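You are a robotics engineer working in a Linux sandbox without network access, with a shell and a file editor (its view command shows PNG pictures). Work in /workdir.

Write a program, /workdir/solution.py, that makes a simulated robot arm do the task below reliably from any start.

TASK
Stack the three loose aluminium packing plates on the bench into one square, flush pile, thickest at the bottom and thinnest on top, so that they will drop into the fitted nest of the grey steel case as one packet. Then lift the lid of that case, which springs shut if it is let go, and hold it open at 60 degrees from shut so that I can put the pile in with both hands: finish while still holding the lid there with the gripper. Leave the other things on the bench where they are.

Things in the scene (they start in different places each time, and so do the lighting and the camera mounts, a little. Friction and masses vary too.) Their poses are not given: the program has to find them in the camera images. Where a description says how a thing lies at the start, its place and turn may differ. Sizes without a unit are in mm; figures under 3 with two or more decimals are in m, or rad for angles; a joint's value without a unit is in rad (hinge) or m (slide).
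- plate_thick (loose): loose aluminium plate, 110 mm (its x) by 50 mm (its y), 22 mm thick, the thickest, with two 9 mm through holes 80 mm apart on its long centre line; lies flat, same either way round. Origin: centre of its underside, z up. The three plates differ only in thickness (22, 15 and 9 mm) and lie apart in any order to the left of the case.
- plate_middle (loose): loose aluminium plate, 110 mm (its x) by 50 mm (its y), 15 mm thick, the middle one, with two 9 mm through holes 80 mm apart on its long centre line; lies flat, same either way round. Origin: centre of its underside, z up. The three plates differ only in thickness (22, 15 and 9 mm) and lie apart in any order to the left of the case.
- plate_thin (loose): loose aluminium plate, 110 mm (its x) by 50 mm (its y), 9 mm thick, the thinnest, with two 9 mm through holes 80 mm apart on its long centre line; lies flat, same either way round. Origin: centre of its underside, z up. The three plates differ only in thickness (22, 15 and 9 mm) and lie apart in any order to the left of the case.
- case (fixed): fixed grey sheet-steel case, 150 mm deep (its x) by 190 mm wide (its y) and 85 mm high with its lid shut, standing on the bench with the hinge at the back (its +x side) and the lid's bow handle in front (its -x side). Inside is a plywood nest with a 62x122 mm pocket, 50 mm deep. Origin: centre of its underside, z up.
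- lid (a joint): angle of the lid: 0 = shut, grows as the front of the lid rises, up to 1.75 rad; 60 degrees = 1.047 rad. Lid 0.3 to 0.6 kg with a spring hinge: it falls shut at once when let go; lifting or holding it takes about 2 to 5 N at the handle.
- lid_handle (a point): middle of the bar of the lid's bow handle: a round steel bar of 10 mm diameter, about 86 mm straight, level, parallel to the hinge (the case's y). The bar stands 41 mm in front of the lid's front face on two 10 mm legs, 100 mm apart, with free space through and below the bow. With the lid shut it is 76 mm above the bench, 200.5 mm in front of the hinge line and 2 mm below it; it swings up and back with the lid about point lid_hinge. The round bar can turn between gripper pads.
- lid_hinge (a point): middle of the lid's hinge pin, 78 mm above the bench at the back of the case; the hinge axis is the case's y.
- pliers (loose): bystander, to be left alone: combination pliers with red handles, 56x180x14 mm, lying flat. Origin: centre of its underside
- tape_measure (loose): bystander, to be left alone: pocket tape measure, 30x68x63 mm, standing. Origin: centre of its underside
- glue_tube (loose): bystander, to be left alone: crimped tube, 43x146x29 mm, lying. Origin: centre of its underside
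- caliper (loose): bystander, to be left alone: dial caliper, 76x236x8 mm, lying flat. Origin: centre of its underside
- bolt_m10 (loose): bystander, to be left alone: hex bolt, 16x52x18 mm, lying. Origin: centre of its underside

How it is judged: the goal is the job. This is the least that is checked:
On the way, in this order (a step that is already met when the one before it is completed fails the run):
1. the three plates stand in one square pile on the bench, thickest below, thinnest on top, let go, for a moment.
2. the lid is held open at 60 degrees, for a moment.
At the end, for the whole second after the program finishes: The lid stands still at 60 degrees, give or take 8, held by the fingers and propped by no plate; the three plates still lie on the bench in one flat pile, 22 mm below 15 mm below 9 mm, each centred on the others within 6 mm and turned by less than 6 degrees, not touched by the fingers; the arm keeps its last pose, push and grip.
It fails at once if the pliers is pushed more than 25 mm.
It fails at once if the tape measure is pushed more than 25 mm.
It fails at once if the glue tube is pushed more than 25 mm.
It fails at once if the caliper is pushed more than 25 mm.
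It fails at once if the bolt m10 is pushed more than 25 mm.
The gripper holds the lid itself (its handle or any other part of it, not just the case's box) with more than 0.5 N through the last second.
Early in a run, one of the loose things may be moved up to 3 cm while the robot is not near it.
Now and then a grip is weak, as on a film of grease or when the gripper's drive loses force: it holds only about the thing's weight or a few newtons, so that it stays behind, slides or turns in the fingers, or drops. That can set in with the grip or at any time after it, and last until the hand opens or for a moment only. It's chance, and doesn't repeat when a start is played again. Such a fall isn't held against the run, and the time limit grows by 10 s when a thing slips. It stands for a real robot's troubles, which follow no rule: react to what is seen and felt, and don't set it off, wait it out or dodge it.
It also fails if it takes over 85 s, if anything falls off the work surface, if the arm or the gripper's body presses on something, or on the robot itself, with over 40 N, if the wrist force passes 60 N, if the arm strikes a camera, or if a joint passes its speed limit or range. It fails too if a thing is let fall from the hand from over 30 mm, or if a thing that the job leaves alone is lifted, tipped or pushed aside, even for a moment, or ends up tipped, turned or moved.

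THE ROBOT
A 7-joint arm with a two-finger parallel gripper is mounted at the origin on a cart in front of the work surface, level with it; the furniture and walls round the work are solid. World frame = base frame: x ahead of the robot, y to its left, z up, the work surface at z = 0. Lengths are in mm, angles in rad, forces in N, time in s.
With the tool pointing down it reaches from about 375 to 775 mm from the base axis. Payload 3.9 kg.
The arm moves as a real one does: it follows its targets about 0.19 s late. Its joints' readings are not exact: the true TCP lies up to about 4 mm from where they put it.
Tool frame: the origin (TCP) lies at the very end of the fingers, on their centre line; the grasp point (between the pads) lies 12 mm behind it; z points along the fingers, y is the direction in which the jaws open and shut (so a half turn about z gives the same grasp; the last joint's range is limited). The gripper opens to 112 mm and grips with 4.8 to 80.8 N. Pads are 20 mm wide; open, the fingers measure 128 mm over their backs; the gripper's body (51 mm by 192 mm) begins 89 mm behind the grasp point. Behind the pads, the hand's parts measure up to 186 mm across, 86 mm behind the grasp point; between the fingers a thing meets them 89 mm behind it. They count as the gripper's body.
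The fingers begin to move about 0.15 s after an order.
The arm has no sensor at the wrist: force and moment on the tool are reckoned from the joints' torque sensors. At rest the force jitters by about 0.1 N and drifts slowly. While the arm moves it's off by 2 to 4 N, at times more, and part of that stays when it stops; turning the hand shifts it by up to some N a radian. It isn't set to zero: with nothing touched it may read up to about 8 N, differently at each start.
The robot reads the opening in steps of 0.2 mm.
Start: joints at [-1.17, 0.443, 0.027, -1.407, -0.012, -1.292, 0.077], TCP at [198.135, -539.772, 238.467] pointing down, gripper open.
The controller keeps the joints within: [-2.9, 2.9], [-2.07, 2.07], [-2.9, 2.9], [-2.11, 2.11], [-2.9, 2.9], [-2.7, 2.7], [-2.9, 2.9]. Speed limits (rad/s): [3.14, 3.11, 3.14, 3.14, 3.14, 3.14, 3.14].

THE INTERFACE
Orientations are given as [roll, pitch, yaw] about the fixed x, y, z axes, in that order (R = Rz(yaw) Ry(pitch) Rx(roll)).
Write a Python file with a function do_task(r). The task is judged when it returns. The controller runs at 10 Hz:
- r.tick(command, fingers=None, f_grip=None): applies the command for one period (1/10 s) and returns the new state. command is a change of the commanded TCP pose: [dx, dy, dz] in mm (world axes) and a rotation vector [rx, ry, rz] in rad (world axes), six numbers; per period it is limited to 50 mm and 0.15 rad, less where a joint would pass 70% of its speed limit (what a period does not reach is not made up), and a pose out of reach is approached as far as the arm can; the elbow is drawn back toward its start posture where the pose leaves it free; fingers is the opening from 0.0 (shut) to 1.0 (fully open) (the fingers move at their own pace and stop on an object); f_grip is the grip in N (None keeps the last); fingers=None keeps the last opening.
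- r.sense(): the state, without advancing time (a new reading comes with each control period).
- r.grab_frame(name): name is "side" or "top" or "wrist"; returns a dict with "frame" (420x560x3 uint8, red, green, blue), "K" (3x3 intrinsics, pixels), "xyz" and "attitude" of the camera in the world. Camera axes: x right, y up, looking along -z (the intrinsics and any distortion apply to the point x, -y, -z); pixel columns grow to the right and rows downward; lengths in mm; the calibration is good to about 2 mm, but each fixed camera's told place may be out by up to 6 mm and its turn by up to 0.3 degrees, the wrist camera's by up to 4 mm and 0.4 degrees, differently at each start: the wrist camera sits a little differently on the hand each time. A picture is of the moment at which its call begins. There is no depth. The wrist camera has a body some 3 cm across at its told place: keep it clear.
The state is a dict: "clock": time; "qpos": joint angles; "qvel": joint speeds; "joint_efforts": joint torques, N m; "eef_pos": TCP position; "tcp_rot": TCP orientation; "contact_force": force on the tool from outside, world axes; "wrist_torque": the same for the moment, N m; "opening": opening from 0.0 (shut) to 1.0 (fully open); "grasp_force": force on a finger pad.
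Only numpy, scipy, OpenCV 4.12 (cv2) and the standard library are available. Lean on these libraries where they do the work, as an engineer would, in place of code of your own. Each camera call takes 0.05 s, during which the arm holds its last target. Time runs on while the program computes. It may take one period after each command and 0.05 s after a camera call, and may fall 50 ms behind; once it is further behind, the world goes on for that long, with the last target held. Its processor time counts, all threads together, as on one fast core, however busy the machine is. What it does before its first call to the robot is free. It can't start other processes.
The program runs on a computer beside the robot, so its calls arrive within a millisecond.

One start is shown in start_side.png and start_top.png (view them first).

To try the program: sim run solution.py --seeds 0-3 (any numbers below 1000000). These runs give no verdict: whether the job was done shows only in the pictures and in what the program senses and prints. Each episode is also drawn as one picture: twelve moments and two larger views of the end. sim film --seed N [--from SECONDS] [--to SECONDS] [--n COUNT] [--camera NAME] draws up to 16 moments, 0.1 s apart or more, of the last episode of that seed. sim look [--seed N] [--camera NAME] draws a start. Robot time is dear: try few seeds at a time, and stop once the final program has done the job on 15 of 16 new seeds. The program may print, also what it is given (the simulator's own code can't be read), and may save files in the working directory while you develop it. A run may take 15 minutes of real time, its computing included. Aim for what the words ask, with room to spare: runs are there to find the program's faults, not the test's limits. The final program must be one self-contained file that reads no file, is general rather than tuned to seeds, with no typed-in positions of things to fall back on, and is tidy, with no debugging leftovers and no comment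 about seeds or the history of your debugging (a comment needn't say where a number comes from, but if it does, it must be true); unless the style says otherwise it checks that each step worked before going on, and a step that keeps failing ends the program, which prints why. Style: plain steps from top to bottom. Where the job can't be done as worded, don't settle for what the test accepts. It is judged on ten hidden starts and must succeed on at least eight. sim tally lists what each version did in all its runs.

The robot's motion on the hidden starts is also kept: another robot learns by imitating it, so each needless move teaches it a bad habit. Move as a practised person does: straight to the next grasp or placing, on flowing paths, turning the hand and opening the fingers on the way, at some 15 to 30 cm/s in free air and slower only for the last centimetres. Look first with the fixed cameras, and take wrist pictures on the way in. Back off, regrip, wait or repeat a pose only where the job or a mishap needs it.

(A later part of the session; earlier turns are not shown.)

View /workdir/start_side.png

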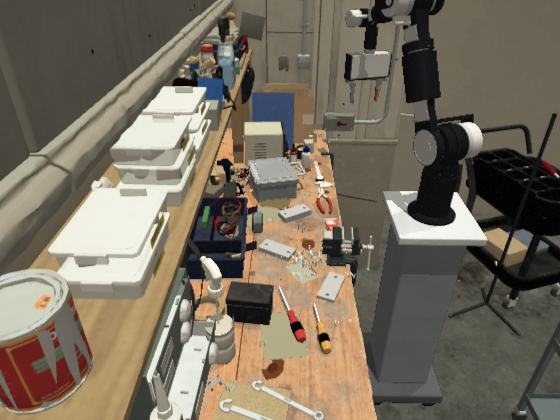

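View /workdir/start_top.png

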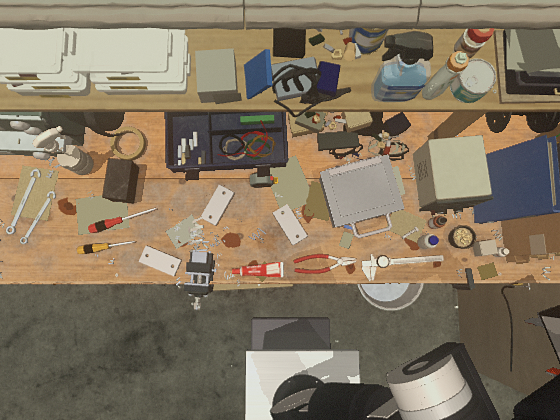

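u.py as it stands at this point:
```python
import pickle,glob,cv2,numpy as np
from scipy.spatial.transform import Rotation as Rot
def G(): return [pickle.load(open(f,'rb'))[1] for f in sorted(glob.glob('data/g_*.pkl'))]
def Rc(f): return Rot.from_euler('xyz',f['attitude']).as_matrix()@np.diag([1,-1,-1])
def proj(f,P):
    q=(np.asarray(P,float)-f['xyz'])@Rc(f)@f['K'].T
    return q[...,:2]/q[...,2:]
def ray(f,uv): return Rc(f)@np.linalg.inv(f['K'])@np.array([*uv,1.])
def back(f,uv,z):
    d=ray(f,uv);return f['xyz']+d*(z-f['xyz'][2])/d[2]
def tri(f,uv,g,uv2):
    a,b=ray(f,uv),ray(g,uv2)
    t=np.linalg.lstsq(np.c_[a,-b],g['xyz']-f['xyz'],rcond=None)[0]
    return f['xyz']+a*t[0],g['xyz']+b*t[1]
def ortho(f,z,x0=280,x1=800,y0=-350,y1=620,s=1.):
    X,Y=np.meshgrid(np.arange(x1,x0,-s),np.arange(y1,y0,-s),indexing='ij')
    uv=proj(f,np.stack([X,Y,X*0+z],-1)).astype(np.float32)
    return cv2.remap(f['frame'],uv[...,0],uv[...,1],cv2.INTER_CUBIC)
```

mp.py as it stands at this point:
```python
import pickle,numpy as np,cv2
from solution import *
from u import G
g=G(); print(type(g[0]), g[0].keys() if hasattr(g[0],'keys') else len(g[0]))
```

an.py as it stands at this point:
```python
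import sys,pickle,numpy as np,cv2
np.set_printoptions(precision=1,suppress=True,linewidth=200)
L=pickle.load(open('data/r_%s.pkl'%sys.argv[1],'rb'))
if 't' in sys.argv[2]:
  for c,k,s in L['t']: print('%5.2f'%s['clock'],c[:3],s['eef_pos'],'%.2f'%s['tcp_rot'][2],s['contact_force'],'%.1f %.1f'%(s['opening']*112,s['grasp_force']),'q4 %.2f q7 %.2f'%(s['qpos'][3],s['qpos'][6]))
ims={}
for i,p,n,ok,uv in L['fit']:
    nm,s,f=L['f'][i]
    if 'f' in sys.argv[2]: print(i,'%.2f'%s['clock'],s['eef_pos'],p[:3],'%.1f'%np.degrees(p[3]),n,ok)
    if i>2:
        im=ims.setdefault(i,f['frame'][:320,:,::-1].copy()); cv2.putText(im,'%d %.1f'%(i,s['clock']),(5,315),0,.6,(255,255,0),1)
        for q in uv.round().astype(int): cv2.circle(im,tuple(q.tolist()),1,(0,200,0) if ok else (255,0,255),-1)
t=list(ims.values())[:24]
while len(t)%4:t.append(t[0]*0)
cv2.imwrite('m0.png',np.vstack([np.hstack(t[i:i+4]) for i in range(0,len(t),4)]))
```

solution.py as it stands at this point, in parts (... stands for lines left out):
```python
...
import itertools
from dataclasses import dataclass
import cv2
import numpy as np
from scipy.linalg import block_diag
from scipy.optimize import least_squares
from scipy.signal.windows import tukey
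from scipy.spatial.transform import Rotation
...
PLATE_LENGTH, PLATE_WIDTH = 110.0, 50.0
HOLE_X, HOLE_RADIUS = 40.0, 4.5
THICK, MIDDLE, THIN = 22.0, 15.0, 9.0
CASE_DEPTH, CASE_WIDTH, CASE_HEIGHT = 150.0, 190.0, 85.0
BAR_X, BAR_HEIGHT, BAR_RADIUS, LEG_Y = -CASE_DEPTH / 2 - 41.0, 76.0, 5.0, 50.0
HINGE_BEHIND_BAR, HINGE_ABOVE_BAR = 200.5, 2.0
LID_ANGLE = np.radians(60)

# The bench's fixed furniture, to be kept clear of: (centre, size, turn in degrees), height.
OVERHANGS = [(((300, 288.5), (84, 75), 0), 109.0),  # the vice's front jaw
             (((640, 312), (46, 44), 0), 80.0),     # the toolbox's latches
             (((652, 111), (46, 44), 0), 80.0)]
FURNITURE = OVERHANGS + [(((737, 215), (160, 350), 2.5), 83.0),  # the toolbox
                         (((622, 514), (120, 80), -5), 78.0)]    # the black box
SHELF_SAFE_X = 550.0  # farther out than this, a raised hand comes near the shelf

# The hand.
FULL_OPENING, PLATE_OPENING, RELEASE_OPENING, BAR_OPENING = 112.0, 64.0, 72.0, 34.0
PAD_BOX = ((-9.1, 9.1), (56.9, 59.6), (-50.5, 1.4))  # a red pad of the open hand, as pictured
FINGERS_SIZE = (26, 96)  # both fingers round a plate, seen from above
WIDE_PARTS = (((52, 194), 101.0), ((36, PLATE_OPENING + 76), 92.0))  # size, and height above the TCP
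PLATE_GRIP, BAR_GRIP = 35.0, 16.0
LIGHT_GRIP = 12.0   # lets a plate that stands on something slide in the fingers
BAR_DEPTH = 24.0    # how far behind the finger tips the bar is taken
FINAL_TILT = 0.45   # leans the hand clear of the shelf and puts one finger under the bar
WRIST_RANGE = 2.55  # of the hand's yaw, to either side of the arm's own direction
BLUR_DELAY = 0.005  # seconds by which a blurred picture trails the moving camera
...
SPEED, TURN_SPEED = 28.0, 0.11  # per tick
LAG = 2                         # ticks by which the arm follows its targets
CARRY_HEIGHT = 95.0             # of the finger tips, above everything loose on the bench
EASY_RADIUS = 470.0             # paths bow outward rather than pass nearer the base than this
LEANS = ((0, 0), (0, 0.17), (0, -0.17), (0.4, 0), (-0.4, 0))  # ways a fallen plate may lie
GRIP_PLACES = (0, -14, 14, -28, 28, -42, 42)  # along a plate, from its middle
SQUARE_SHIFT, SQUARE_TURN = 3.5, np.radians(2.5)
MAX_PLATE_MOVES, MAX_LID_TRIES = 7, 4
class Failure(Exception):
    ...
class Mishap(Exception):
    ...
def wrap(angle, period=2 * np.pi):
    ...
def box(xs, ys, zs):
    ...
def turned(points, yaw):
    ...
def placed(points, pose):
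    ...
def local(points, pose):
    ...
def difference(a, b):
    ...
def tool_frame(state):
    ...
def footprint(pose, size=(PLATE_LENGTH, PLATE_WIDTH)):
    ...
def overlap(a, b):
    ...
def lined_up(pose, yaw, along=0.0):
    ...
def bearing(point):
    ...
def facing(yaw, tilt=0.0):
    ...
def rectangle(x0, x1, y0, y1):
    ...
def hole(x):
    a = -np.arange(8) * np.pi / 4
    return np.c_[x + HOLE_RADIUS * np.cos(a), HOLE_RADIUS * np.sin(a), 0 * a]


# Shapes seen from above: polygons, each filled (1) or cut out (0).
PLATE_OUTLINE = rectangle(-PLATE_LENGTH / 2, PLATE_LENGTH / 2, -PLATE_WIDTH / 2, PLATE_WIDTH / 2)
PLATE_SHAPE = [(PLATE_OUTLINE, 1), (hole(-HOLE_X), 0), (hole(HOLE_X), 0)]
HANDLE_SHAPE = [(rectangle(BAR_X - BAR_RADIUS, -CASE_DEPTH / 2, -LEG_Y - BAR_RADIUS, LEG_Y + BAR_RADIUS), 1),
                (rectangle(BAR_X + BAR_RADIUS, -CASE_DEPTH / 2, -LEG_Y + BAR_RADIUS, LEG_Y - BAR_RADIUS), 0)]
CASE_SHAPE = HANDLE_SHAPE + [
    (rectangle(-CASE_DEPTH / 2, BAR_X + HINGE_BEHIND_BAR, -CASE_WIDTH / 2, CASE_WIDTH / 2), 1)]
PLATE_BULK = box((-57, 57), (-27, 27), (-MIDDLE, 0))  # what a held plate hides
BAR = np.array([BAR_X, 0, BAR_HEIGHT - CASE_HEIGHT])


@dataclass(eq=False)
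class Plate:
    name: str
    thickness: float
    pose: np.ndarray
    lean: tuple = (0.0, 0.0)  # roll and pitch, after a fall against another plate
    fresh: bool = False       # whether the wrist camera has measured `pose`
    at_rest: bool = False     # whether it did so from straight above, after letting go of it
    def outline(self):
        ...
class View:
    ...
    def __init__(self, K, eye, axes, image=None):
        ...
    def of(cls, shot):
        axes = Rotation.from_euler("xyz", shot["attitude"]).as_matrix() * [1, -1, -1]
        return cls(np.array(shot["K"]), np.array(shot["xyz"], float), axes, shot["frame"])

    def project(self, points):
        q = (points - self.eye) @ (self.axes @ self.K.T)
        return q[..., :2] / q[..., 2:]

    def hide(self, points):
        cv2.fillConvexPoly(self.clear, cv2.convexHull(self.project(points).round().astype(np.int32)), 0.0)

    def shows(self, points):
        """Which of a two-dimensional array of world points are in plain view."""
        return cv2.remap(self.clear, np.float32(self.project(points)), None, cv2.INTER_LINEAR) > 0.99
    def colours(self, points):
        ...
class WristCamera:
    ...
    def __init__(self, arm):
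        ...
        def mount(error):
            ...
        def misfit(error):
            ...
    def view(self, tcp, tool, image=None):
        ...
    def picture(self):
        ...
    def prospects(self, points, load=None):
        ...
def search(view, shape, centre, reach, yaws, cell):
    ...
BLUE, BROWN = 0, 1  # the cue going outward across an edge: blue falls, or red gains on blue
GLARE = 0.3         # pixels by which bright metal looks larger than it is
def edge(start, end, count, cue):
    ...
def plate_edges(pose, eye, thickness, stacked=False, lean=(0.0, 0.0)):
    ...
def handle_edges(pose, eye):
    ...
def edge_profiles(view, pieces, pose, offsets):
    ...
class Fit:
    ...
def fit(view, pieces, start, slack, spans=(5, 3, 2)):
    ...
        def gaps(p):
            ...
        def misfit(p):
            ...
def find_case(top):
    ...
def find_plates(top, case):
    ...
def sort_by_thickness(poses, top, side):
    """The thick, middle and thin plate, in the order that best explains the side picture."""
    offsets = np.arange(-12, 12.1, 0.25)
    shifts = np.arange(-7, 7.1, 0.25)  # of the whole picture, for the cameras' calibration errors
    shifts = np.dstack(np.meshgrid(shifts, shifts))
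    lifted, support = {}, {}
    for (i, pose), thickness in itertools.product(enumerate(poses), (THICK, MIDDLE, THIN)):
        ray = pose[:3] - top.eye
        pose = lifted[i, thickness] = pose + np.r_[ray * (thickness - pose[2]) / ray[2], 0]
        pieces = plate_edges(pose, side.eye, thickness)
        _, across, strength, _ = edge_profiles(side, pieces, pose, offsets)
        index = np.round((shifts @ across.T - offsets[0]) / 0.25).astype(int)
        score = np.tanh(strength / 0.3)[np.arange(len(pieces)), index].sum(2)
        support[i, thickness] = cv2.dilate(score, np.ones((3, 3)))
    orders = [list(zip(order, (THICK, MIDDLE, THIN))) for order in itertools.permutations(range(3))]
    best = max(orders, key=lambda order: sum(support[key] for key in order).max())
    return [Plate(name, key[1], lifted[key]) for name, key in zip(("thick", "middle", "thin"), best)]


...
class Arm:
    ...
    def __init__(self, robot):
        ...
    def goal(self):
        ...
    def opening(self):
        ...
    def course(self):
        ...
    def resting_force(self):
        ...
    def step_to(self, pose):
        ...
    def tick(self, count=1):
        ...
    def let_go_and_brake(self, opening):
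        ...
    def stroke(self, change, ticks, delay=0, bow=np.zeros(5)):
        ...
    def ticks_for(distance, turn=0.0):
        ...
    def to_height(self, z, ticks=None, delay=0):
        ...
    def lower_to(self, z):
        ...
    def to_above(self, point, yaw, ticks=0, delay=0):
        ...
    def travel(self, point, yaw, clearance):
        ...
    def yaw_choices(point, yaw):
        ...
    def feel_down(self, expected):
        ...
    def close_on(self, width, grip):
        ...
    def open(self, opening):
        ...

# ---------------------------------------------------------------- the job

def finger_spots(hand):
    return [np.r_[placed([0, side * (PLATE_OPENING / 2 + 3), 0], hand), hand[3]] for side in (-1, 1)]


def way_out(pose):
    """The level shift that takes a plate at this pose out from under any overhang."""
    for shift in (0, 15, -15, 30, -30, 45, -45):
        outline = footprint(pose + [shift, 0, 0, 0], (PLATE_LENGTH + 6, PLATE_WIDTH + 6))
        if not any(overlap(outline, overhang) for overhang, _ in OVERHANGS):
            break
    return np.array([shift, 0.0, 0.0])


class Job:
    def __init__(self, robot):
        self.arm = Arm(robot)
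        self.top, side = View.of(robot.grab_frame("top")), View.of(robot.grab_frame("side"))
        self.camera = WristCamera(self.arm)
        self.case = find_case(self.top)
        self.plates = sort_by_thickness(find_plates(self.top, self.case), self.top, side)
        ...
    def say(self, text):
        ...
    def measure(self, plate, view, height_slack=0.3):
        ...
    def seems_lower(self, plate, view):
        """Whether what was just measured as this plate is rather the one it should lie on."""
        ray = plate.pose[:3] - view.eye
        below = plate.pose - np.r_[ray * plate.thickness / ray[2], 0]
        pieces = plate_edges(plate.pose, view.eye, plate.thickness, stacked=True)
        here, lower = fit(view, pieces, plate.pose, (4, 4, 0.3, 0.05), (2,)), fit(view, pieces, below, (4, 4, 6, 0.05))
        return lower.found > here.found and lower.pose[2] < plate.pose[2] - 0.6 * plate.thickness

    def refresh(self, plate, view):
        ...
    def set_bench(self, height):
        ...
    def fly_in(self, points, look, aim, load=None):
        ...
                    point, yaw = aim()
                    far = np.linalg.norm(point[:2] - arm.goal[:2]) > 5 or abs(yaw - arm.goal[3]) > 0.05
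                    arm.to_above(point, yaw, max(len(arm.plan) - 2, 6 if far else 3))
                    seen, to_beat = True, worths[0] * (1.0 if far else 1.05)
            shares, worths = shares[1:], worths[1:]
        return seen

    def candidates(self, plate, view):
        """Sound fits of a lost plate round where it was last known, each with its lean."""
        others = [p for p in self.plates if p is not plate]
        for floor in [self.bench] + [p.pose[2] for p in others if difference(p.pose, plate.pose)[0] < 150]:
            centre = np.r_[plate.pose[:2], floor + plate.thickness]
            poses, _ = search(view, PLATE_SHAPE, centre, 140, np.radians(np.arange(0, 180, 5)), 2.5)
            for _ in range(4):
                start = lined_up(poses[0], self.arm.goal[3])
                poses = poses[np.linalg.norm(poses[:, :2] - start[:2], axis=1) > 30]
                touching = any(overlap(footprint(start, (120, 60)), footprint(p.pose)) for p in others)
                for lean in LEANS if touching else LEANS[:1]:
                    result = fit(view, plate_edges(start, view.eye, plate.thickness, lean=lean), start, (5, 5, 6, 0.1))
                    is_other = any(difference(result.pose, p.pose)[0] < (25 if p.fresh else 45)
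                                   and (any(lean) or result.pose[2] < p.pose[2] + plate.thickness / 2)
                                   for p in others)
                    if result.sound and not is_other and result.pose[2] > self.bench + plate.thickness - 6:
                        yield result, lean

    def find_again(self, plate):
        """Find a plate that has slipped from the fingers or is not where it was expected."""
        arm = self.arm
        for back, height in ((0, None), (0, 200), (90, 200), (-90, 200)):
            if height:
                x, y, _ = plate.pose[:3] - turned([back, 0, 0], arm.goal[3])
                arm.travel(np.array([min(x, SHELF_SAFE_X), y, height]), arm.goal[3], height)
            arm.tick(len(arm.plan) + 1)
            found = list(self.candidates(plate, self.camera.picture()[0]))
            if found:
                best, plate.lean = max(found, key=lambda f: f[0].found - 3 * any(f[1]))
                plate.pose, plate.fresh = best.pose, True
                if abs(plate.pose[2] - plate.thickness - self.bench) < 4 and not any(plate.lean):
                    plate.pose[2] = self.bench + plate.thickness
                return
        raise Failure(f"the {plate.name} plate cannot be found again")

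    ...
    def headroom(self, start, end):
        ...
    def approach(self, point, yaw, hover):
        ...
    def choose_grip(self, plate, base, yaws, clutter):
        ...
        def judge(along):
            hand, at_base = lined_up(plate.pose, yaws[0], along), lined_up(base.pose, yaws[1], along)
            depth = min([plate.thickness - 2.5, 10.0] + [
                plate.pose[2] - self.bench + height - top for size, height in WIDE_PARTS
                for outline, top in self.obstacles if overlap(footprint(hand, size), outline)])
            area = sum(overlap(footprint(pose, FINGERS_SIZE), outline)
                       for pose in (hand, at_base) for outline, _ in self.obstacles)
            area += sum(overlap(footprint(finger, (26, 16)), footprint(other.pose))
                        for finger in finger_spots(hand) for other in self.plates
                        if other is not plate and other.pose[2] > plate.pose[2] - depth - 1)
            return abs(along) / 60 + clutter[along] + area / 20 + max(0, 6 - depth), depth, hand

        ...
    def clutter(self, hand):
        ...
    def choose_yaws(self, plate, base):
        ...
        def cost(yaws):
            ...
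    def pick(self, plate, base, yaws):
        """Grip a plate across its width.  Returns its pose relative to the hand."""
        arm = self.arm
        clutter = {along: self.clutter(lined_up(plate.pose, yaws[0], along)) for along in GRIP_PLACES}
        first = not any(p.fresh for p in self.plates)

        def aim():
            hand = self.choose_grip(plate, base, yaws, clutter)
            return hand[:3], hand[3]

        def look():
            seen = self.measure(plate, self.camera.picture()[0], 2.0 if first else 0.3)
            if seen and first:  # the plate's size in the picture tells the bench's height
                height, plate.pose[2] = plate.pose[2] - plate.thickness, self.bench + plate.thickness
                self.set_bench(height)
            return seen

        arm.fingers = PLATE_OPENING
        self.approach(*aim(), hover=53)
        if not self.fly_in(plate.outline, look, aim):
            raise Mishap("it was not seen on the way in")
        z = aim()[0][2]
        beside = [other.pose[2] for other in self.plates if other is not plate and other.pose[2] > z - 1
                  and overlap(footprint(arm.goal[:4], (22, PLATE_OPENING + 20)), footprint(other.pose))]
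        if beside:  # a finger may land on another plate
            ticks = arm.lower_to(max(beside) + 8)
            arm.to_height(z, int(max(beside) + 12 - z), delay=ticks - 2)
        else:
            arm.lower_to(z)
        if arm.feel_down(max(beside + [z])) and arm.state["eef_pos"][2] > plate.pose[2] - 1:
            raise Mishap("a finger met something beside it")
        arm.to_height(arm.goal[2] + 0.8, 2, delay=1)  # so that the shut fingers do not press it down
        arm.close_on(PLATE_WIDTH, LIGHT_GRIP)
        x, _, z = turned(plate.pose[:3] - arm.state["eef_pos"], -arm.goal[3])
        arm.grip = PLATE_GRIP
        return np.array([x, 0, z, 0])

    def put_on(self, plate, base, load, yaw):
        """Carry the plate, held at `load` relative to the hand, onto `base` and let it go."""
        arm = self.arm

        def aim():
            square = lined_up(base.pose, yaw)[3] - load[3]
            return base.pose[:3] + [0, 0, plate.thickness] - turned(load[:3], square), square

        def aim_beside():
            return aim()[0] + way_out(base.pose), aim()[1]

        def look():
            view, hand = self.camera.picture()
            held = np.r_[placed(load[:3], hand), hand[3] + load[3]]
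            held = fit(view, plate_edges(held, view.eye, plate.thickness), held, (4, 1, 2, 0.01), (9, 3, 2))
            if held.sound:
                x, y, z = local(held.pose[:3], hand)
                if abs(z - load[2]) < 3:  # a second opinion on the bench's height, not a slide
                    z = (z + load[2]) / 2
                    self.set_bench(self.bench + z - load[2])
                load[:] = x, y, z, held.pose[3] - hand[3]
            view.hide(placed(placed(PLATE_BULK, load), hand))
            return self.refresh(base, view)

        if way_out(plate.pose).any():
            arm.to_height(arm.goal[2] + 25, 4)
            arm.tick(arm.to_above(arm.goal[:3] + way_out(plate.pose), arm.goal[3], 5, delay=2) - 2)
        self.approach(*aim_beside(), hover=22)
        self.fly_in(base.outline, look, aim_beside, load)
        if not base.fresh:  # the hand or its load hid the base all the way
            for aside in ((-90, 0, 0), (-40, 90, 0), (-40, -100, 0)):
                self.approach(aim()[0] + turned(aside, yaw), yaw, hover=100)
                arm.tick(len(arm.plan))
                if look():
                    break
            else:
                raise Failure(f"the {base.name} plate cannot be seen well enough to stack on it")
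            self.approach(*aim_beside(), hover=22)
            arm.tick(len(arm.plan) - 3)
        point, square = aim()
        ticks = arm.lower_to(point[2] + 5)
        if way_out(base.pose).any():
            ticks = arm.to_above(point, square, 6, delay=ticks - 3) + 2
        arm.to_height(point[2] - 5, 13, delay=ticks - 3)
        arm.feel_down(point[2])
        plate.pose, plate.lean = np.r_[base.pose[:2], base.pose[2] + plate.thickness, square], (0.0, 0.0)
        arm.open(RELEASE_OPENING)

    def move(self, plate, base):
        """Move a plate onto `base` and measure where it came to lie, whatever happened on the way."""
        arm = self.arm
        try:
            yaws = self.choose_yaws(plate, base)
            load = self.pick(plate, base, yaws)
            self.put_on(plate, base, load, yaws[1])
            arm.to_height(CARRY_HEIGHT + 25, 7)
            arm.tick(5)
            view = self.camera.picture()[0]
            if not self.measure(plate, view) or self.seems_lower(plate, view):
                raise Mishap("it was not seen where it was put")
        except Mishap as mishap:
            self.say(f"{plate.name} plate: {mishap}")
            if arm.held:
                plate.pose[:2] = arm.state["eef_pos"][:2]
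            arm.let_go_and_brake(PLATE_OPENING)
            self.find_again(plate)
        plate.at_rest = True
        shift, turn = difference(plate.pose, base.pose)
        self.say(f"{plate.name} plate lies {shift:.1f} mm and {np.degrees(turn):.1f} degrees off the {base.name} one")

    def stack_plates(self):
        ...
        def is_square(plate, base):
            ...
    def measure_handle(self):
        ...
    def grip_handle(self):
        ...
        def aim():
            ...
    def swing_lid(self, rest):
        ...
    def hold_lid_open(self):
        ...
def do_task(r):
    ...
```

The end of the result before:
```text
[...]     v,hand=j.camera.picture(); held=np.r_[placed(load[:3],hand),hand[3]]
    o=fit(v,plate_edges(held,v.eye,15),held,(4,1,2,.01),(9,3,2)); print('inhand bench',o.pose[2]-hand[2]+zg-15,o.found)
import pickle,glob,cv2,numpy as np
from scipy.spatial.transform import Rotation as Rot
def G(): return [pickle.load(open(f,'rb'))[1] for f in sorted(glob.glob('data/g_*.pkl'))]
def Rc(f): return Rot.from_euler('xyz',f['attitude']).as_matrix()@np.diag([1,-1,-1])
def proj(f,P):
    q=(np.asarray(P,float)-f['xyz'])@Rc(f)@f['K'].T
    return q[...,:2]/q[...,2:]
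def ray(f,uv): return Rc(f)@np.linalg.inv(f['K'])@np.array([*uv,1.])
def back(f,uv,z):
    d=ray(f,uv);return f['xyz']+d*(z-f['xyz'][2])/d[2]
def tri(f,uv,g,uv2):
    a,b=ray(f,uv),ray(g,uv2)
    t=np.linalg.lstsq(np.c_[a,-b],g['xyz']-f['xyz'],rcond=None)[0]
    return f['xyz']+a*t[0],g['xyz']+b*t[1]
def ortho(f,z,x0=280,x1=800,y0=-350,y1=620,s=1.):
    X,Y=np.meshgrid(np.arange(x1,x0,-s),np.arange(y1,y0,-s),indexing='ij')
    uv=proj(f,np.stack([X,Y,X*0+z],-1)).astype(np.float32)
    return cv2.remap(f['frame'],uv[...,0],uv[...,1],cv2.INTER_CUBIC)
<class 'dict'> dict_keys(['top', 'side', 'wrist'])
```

```bash
cd /workdir && cat > mp.py <<'E'
import pickle,numpy as np,cv2
from solution import *
from u import *
g=G(); x0,x1,y0,y1,s=300,760,-50,700,.5
med=np.median([ortho(f['top'],10,x0,x1,y0,y1,s) for f in g],0).astype(np.uint8)[...,::-1].copy()
ov=med.copy()
px=lambda p:np.c_[(y1-p[:,1])/s,(x1-p[:,0])/s].round().astype(np.int32)
for f in g:
    t=View.of(f['top']); c=find_case(t)
    for p in find_plates(t,c): cv2.polylines(ov,[px(placed(PLATE_OUTLINE,p))],True,(255,255,0),1)
for im in (med,ov):
    for x in range(350,760,50): cv2.putText(im,str(x),(0,int((x1-x)/s)),0,.5,(0,255,0)); cv2.line(im,(0,int((x1-x)/s)),(1500,int((x1-x)/s)),(0,120,0))
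    for y in range(0,700,50): cv2.putText(im,str(y),(int((y1-y)/s),12),0,.5,(0,255,0)); cv2.line(im,(int((y1-y)/s),0),(int((y1-y)/s),920),(0,120,0))
cv2.imwrite('m3.png',np.vstack([med,ov]))
E
python mp.py
```

View /workdir/m3.png

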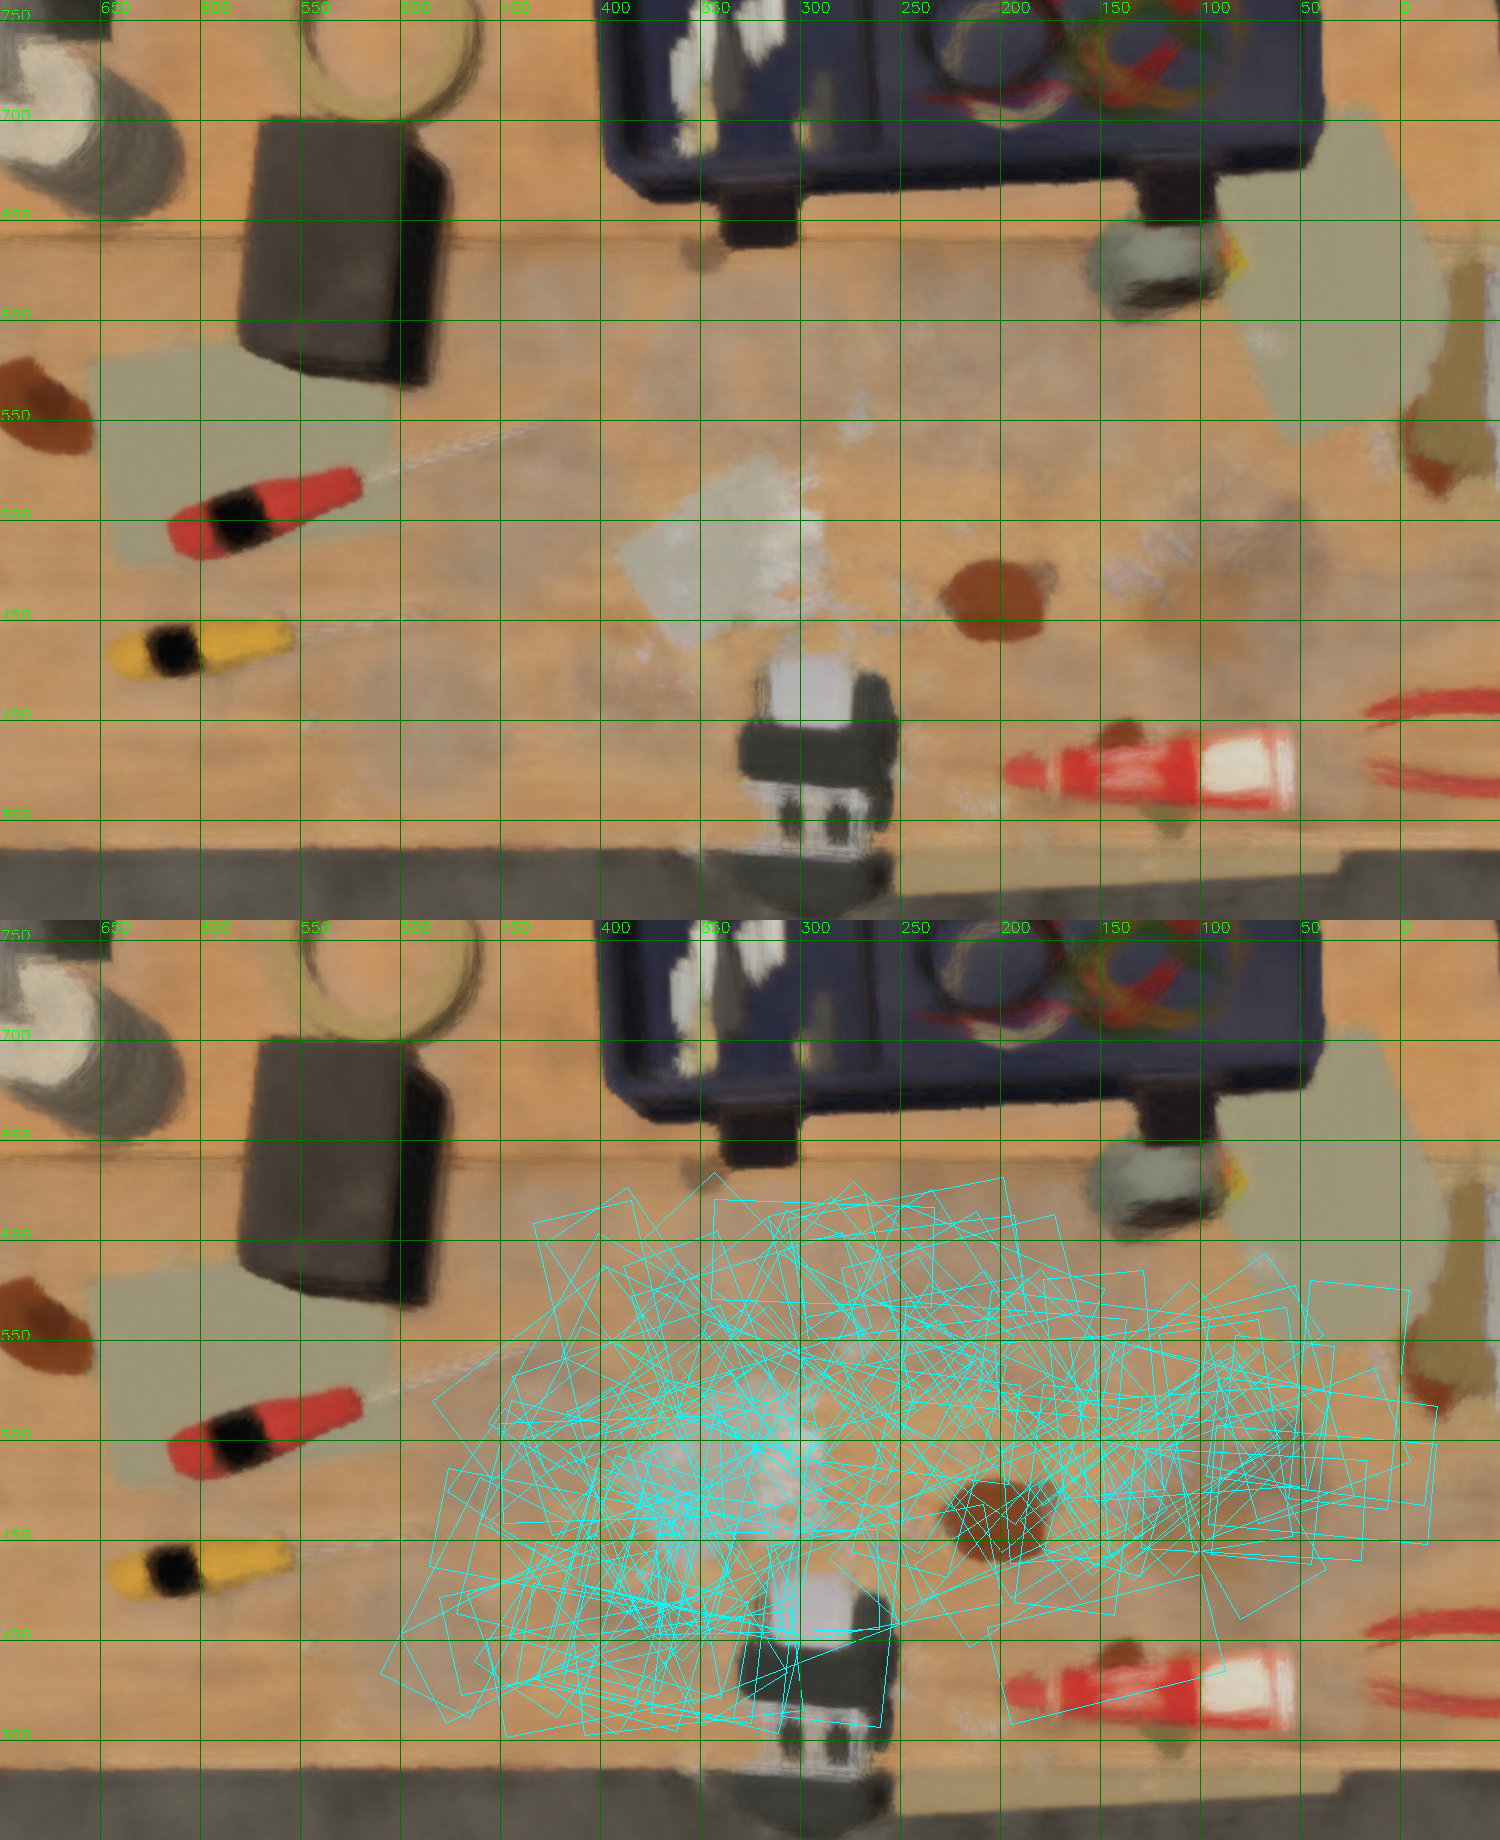

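```bash
cd /workdir && cat > tr.py <<'E'
import pickle,numpy as np,cv2
from solution import *
np.set_printoptions(precision=1,suppress=True)
L=pickle.load(open('data/r_95769.pkl','rb'))
class R:
    i=2
    def sense(s): return L['f'][s.i][1]
    def grab_frame(s,n): return L['f'][s.i][2]
r=R(); arm=Arm(r); cam=WristCamera(arm)
def v(i): r.i=i; return cam.picture()[0]
def tri(obs):
    A=[];b=[]
    for i,uv in obs:
        w=v(i); d=w.axes@np.linalg.inv(w.K)@np.r_[uv,1]; d/=np.linalg.norm(d); P=np.eye(3)-np.outer(d,d); A.append(P); b.append(P@w.eye)
    return np.linalg.lstsq(np.vstack(A),np.concatenate(b),rcond=None)[0]
def back(i,uv,z):
    w=v(i); d=w.axes@np.linalg.inv(w.K)@np.r_[uv,1]; return w.eye+d*(z-w.eye[2])/d[2]
print('red tip',tri([(6,(397,119)),(7,(380,122)),(8,(248,195))]))
print('red root',back(8,(110,171),15),'yellow tip',back(6,(210,89),13),back(7,(217,98),13),'yellow root',back(8,(25,232),13))
E
python tr.py
```

```text
red tip [551.3 425.   12.7]
red root [518.9 518.7  15. ] yellow tip [453.7 481.6  13. ] [452.4 480.2  13. ] yellow root [445.3 556.9  13. ]
```

```bash
cd /workdir && cat > e.py <<'E'
exec(open('ed.py').read())
rep('''OVERHANGS = [(((300, 288.5), (84, 75), 0), 109.0),  # the vice's front jaw
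             (((640, 312), (46, 44), 0), 80.0),     # the toolbox's latches
             (((652, 111), (46, 44), 0), 80.0)]
''','''OVERHANGS = [(((300, 288.5), (84, 75), 0), 109.0),  # the vice's front jaw
             (((640, 312), (46, 44), 0), 80.0),     # the toolbox's latches
             (((652, 111), (46, 44), 0), 80.0),
             (((535, 472), (104, 10), 109), 18.0),  # the screwdrivers' shafts
             (((449, 519), (82, 10), 96), 18.0)]
''')
between('def way_out(pose):','class Job:','''def overhangs_at(pose):
    """The heights of the overhangs that a plate at this pose may lie under."""
    outline = footprint(pose, (PLATE_LENGTH + 6, PLATE_WIDTH + 6))
    return [top for overhang, top in OVERHANGS if top > pose[2] and overlap(outline, overhang)]


def way_out(pose):
    """The level shift that takes a plate at this pose out from under any overhang."""
    shifts = [np.array([step * x, step * y, 0.0, 0.0]) for step in (0, 15, 30, 45)
              for x, y in ((1, 0), (-1, 0), (0, -1))]
    return next((shift for shift in shifts if not overhangs_at(pose + shift)), shifts[0])[:3]


''')
rep('''            area = sum(overlap(footprint(pose, FINGERS_SIZE), outline)
                       for pose in (hand, at_base) for outline, _ in self.obstacles)
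''','''            area = sum(overlap(footprint(pose, FINGERS_SIZE), outline)
                       for pose, tips in ((hand, hand[2] - depth), (at_base, at_base[2]))
                       for outline, top in self.obstacles if top > tips)
''')
rep('''        beside = [other.pose[2] for other in self.plates if other is not plate and other.pose[2] > z - 1
                  and overlap(footprint(arm.goal[:4], (22, PLATE_OPENING + 20)), footprint(other.pose))]
        if beside:  # a finger may land on another plate
''','''        things = self.obstacles + [(footprint(other.pose), other.pose[2])
                                   for other in self.plates if other is not plate]
        beside = [top for outline, top in things if z - 1 < top < arm.goal[2] - 8
                  and overlap(footprint(arm.goal[:4], (22, PLATE_OPENING + 20)), outline)]
        if beside:  # a finger may land on something
''')
rep('''            arm.to_height(arm.goal[2] + 25, 4)
''','''            arm.to_height(arm.goal[2] + np.clip(min(overhangs_at(plate.pose)) - 40, 0, 25), 4)
''')
# placing: touch confirms what the picture cannot
rep('''        """Carry the plate, held at `load` relative to the hand, onto `base` and let it go."""''',
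'''        """Carry the plate, held at `load` relative to the hand, onto `base` and let it go.

        True if it was felt to land at the right height.
        """''')
rep('''        arm.feel_down(point[2])
        plate.pose,''','''        landed = arm.feel_down(point[2]) and abs(arm.state["eef_pos"][2] - point[2]) < 4
        plate.pose,''')
rep('''        arm.open(RELEASE_OPENING)
''','''        arm.open(RELEASE_OPENING)
        return landed
''')
rep('''            self.put_on(plate, base, load, yaws[1])
''','''            landed = self.put_on(plate, base, load, yaws[1])
''')
rep('''            if not self.measure(plate, view) or self.seems_lower(plate, view):
                raise Mishap("it was not seen where it was put")
''','''            seen = self.measure(plate, view)
            if not (seen or landed) or self.seems_lower(plate, view):
                raise Mishap("it was not seen where it was put")
            if not seen:
                self.say(f"{plate.name} plate: too hidden to measure, but it was felt to land on the {base.name} one")
                return
''')
rep('''        arm = self.arm
        try:
            yaws = self.choose_yaws(plate, base)''','''        arm = self.arm
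        try:
            yaws = self.choose_yaws(plate, base)''')
rep('''            if not seen:
                self.say(f"{plate.name} plate: too hidden to measure, but it was felt to land on the {base.name} one")
                return
''','''            if not seen:
                plate.at_rest = True
                self.say(f"{plate.name} plate is too hidden to measure, but was felt to land on the {base.name} one")
                return
''')
rep('''        """Whether what was just measured as this plate is rather the one it should lie on."""''',
'''        """Whether what shows at this plate's pose is rather the plate it should lie on."""''')
rep('''    at_rest: bool = False     # whether it did so from straight above, after letting go of it''',
'''    at_rest: bool = False     # whether `pose` was checked after letting go of it''')
# a flat plate lies on the bench or on another plate
rep('''            found = list(self.candidates(plate, self.camera.picture()[0]))
''','''            view = self.camera.picture()[0]
            found = list(self.candidates(plate, view))
''')
rep('''                if abs(plate.pose[2] - plate.thickness - self.bench) < 4 and not any(plate.lean):
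                    plate.pose[2] = self.bench + plate.thickness
''','''                if not any(plate.lean):
                    floor = min(self.floors(plate), key=lambda z: abs(z + plate.thickness - plate.pose[2]))
                    plate.pose = view.at_height(plate.pose, floor + plate.thickness)
''')
rep('''    def candidates(self, plate, view):''','''    def floors(self, plate):
        """The heights of what a plate may lie on, near where it was last known."""
        return [self.bench] + [other.pose[2] for other in self.plates
                               if other is not plate and difference(other.pose, plate.pose)[0] < 150]

    def candidates(self, plate, view):''')
rep('''        for floor in [self.bench] + [p.pose[2] for p in others if difference(p.pose, plate.pose)[0] < 150]:''','''        for floor in self.floors(plate):''')
rep('''    def hide(self, points):''','''    def at_height(self, pose, z):
        """The pose moved along its line of sight to this height."""
        ray = pose[:3] - self.eye
        return pose + np.r_[ray * (z - pose[2]) / ray[2], 0]

    def hide(self, points):''')
rep('''        ray = pose[:3] - top.eye
        pose = lifted[i, thickness] = pose + np.r_[ray * (thickness - pose[2]) / ray[2], 0]
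''','''        pose = lifted[i, thickness] = top.at_height(pose, thickness)
''')
rep('''        ray = plate.pose[:3] - view.eye
        below = plate.pose - np.r_[ray * plate.thickness / ray[2], 0]
''','''        below = view.at_height(plate.pose, plate.pose[2] - plate.thickness)
''')
save()
E
python e.py; awk 'length>120{print FNR": "length}' solution.py; cat solution.py hook.py > dev.py; sim run dev.py --seeds 100,102 | grep -v drawn
```

```text
seed 100: ran (23.89 s, 0.34 s of it while the program computed)
  peaks (forces smoothed over 0.04 s; joint_speed as a share of its limit): {'wrist_N': 29.55, 'joint_speed': 0.26}
  printed:
      8.5 s: middle plate lies 1.5 mm and 0.6 degrees off the thick one
     15.5 s: thin plate lies 0.6 mm and 0.6 degrees off the middle one
     22.5 s: the pile is made and the lid is held open
    data/r_95769.pkl
seed 102: ran (29.28 s, 0.23 s of it while the program computed)
  peaks (forces smoothed over 0.04 s; joint_speed as a share of its limit): {'wrist_N': 28.22, 'joint_speed': 0.31}
  printed:
     13.5 s: middle plate is too hidden to measure, but was felt to land on the thick one
     21.7 s: thin plate is too hidden to measure, but was felt to land on the middle one
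     27.9 s: the pile is made and the lid is held open
    data/r_85892.pkl
2 run
```

```bash
cd /workdir && python an.py 95769 t | sed -n 88,135p; python an.py 85892 n; sim film --seed 102 --from 21 --to 23.5 --n 6 --camera wrist
```

View /workdir/m0.png

```text
 9.54 [  9.7   1.3 -10.7] [499.1 402.2 122.5] 0.68 [ 3.8  0.1 -0.8] 63.9 0.0 q4 -1.36 q7 0.08
 9.64 [  7.5   1.  -13.8] [508.9 403.6 115.9] 0.58 [ 3.7  0.6 -1.5] 63.9 0.0 q4 -1.34 q7 0.16
 9.74 [  4.1   0.6 -13.8] [516.2 403.4 105.3] 0.49 [ 4.3  1.6 -0.2] 63.9 0.0 q4 -1.31 q7 0.23
 9.89 [  1.3  -0.2 -11.8] [524.5 404.2  87.3] 0.41 [ 4.  -0.4 -0.6] 63.9 0.0 q4 -1.30 q7 0.30
 9.99 [ 0.2 -0.8 -9.8] [527.4 405.5  77.2] 0.38 [ 3.3 -0.8 -1. ] 63.9 0.0 q4 -1.30 q7 0.33
10.09 [ 0.1 -0.4 -8.9] [530.1 407.8  67.2] 0.37 [ 4.2  0.1 -1.6] 63.9 0.0 q4 -1.30 q7 0.34
10.19 [ 0.   0.  -9.3] [529.8 407.4  56. ] 0.37 [ 4.  -0.1 -3.4] 63.9 0.0 q4 -1.31 q7 0.34
10.29 [ 0.   0.  -9.6] [529.2 406.   45.2] 0.36 [ 4.6  0.9 -0.9] 63.9 0.0 q4 -1.32 q7 0.35
10.39 [ 0.   0.  -9.3] [529.2 404.9  34.9] 0.36 [ 2.1  0.8 -0.5] 63.9 0.0 q4 -1.32 q7 0.35
10.49 [ 0.   0.  -7.2] [529.3 404.5  25. ] 0.36 [ 5.  -0.8 -0. ] 63.9 0.0 q4 -1.33 q7 0.35
10.59 [ 0.  0. -4.] [529.2 404.1  16.1] 0.36 [ 4.1 -0.   0.1] 63.9 0.0 q4 -1.34 q7 0.35
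10.69 [ 0.   0.  -1.1] [529.3 403.7   9.6] 0.36 [ 4.7  0.1 -1. ] 63.9 0.0 q4 -1.34 q7 0.35
10.79 [0. 0. 0.] [529.3 403.6   6. ] 0.36 [ 3.8 -0.5 -1.4] 63.9 0.0 q4 -1.34 q7 0.35
10.89 [0.  0.  0.4] [529.4 403.7   4.6] 0.36 [ 3.3  0.6 -1.1] 61.3 0.0 q4 -1.34 q7 0.35
10.99 [0.  0.  0.4] [529.5 403.8   4.3] 0.36 [ 3.2  0.8 -0.7] 50.4 0.1 q4 -1.34 q7 0.36
11.09 [0. 0. 0.] [529.6 403.8   4.3] 0.36 [1.7 0.2 5.8] 49.7 12.0 q4 -1.34 q7 0.36
11.19 [0. 0. 0.] [529.8 404.    4.2] 0.36 [1.2 0.3 9.6] 49.7 12.0 q4 -1.34 q7 0.36
11.29 [0. 0. 0.] [530.  404.    4.2] 0.36 [ 0.5 -0.2 13.5] 49.5 35.0 q4 -1.34 q7 0.36
11.39 [0. 0. 0.] [530.1 404.    4.2] 0.36 [ 0.1 -0.5 17.1] 49.5 35.0 q4 -1.34 q7 0.36
11.49 [ 0.  -2.5  0. ] [530.3 404.1   4.2] 0.36 [-0.3 -0.2 21.5] 49.5 35.0 q4 -1.34 q7 0.36
11.59 [ 0.  -7.5  0. ] [530.2 404.    4.1] 0.36 [ 0.1  4.7 28.2] 49.5 35.0 q4 -1.35 q7 0.36
11.69 [  0. -10.   0.] [530.8 402.    4.1] 0.36 [ 3.1  5.9 25.1] 49.5 35.0 q4 -1.35 q7 0.36
11.79 [ 0.  -7.5  3.3] [531.1 395.4   4.1] 0.36 [ 4.4  5.8 22.2] 49.5 35.0 q4 -1.37 q7 0.35
11.89 [ 0.  -2.5 11.4] [529.8 386.4   4.2] 0.36 [5.6 1.2 5.5] 49.5 35.0 q4 -1.39 q7 0.34
11.99 [ 0.   0.  19.4] [528.1 378.7   6.6] 0.36 [ 3.4 -0.8 -4.8] 49.5 35.0 q4 -1.40 q7 0.33
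12.09 [ 0.   0.  22.8] [527.2 374.4  19.1] 0.36 [ 3.6 -1.2 -3.7] 49.5 35.0 q4 -1.40 q7 0.33
12.19 [-1.4 -0.  19.4] [526.4 371.9  38.3] 0.36 [ 4.7 -0.4 -2.4] 49.5 35.0 q4 -1.40 q7 0.33
12.29 [-4.9 -0.1 11.4] [527.1 371.4  59. ] 0.36 [ 3.8  0.2 -1.2] 49.5 35.0 q4 -1.38 q7 0.32
12.39 [-8.9 -0.2  3.3] [525.  371.7  75.9] 0.39 [ 5.2  0.4 -1.5] 49.5 35.0 q4 -1.38 q7 0.30
12.49 [-11.5  -0.3   0. ] [522.3 374.5  88.7] 0.44 [ 4.7  0.1 -2. ] 49.5 35.0 q4 -1.39 q7 0.27
12.59 [-11.9  -0.3   0. ] [512.8 373.9  93.7] 0.51 [ 4.7  1.4 -1.7] 49.5 35.0 q4 -1.41 q7 0.21
12.69 [-11.9  -0.3   0. ] [500.9 372.6  95. ] 0.60 [ 5.3  1.8 -2.3] 49.5 35.0 q4 -1.44 q7 0.14
12.79 [-11.9  -0.3   0. ] [489.6 372.2  95.6] 0.69 [ 3.7  1.  -2.6] 49.5 35.0 q4 -1.48 q7 0.07
12.89 [-11.9  -0.3   0. ] [478.1 371.7  95.8] 0.79 [ 3.   2.8 -2.7] 49.5 35.0 q4 -1.51 q7 -0.01
12.99 [-11.5  -0.3  -1.7] [466.7 370.9  95.9] 0.88 [ 3.9  0.9 -2.3] 49.5 35.0 q4 -1.55 q7 -0.08
13.09 [-8.9 -0.2 -5.6] [455.7 370.1  95.2] 0.98 [ 1.3  1.1 -1.1] 49.5 35.0 q4 -1.58 q7 -0.16
13.19 [-4.9 -0.1 -8.6] [446.3 369.   92.5] 1.06 [ 2.9  0.4 -1.9] 49.5 35.0 q4 -1.62 q7 -0.22
13.29 [-1.4 -0.  -8.6] [439.1 368.3  87. ] 1.12 [ 1.5  2.3 -2.8] 49.5 35.0 q4 -1.64 q7 -0.27
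13.39 [ 0.   0.  -5.6] [434.9 368.6  81.2] 1.16 [ 1.1 -0.7 -2.3] 49.5 35.0 q4 -1.66 q7 -0.30
13.49 [ 0.   0.  -1.7] [431.9 371.8  76.2] 1.18 [ 3.5  1.8 -1.4] 49.5 35.0 q4 -1.67 q7 -0.32
13.59 [ 0.   0.  -0.9] [429.6 373.1  70.3] 1.19 [ 2.2  2.6 -3.5] 49.5 35.0 q4 -1.68 q7 -0.33
13.69 [ 0.  0. -3.] [429.6 371.9  66.3] 1.20 [ 3.4  3.  -2.3] 49.5 35.0 q4 -1.68 q7 -0.33
13.79 [ 0.   0.  -4.6] [429.4 371.6  63.2] 1.20 [ 4.7  1.8 -1.7] 49.5 35.0 q4 -1.68 q7 -0.33
13.89 [ 0.   0.  -4.7] [429.  371.7  59.3] 1.20 [ 5.1  1.6 -1.9] 49.5 35.0 q4 -1.68 q7 -0.34
13.99 [ 0.   0.  -3.4] [428.6 371.6  54.8] 1.20 [ 3.5  1.4 -2. ] 49.5 35.0 q4 -1.68 q7 -0.34
14.09 [ 0.   0.  -1.7] [428.4 371.5  50.5] 1.20 [ 4.1  1.7 -2.4] 49.5 35.0 q4 -1.69 q7 -0.34
14.19 [ 0.  0. -1.] [428.3 371.4  47.4] 1.20 [ 2.6  1.3 -1.5] 49.5 35.0 q4 -1.69 q7 -0.34
14.29 [ 0.   0.  -1.1] [428.3 371.4  45.6] 1.20 [ 2.   0.9 -2.1] 49.5 35.0 q4 -1.69 q7 -0.35
picture: /workdir/pics/part_3_102.png
```

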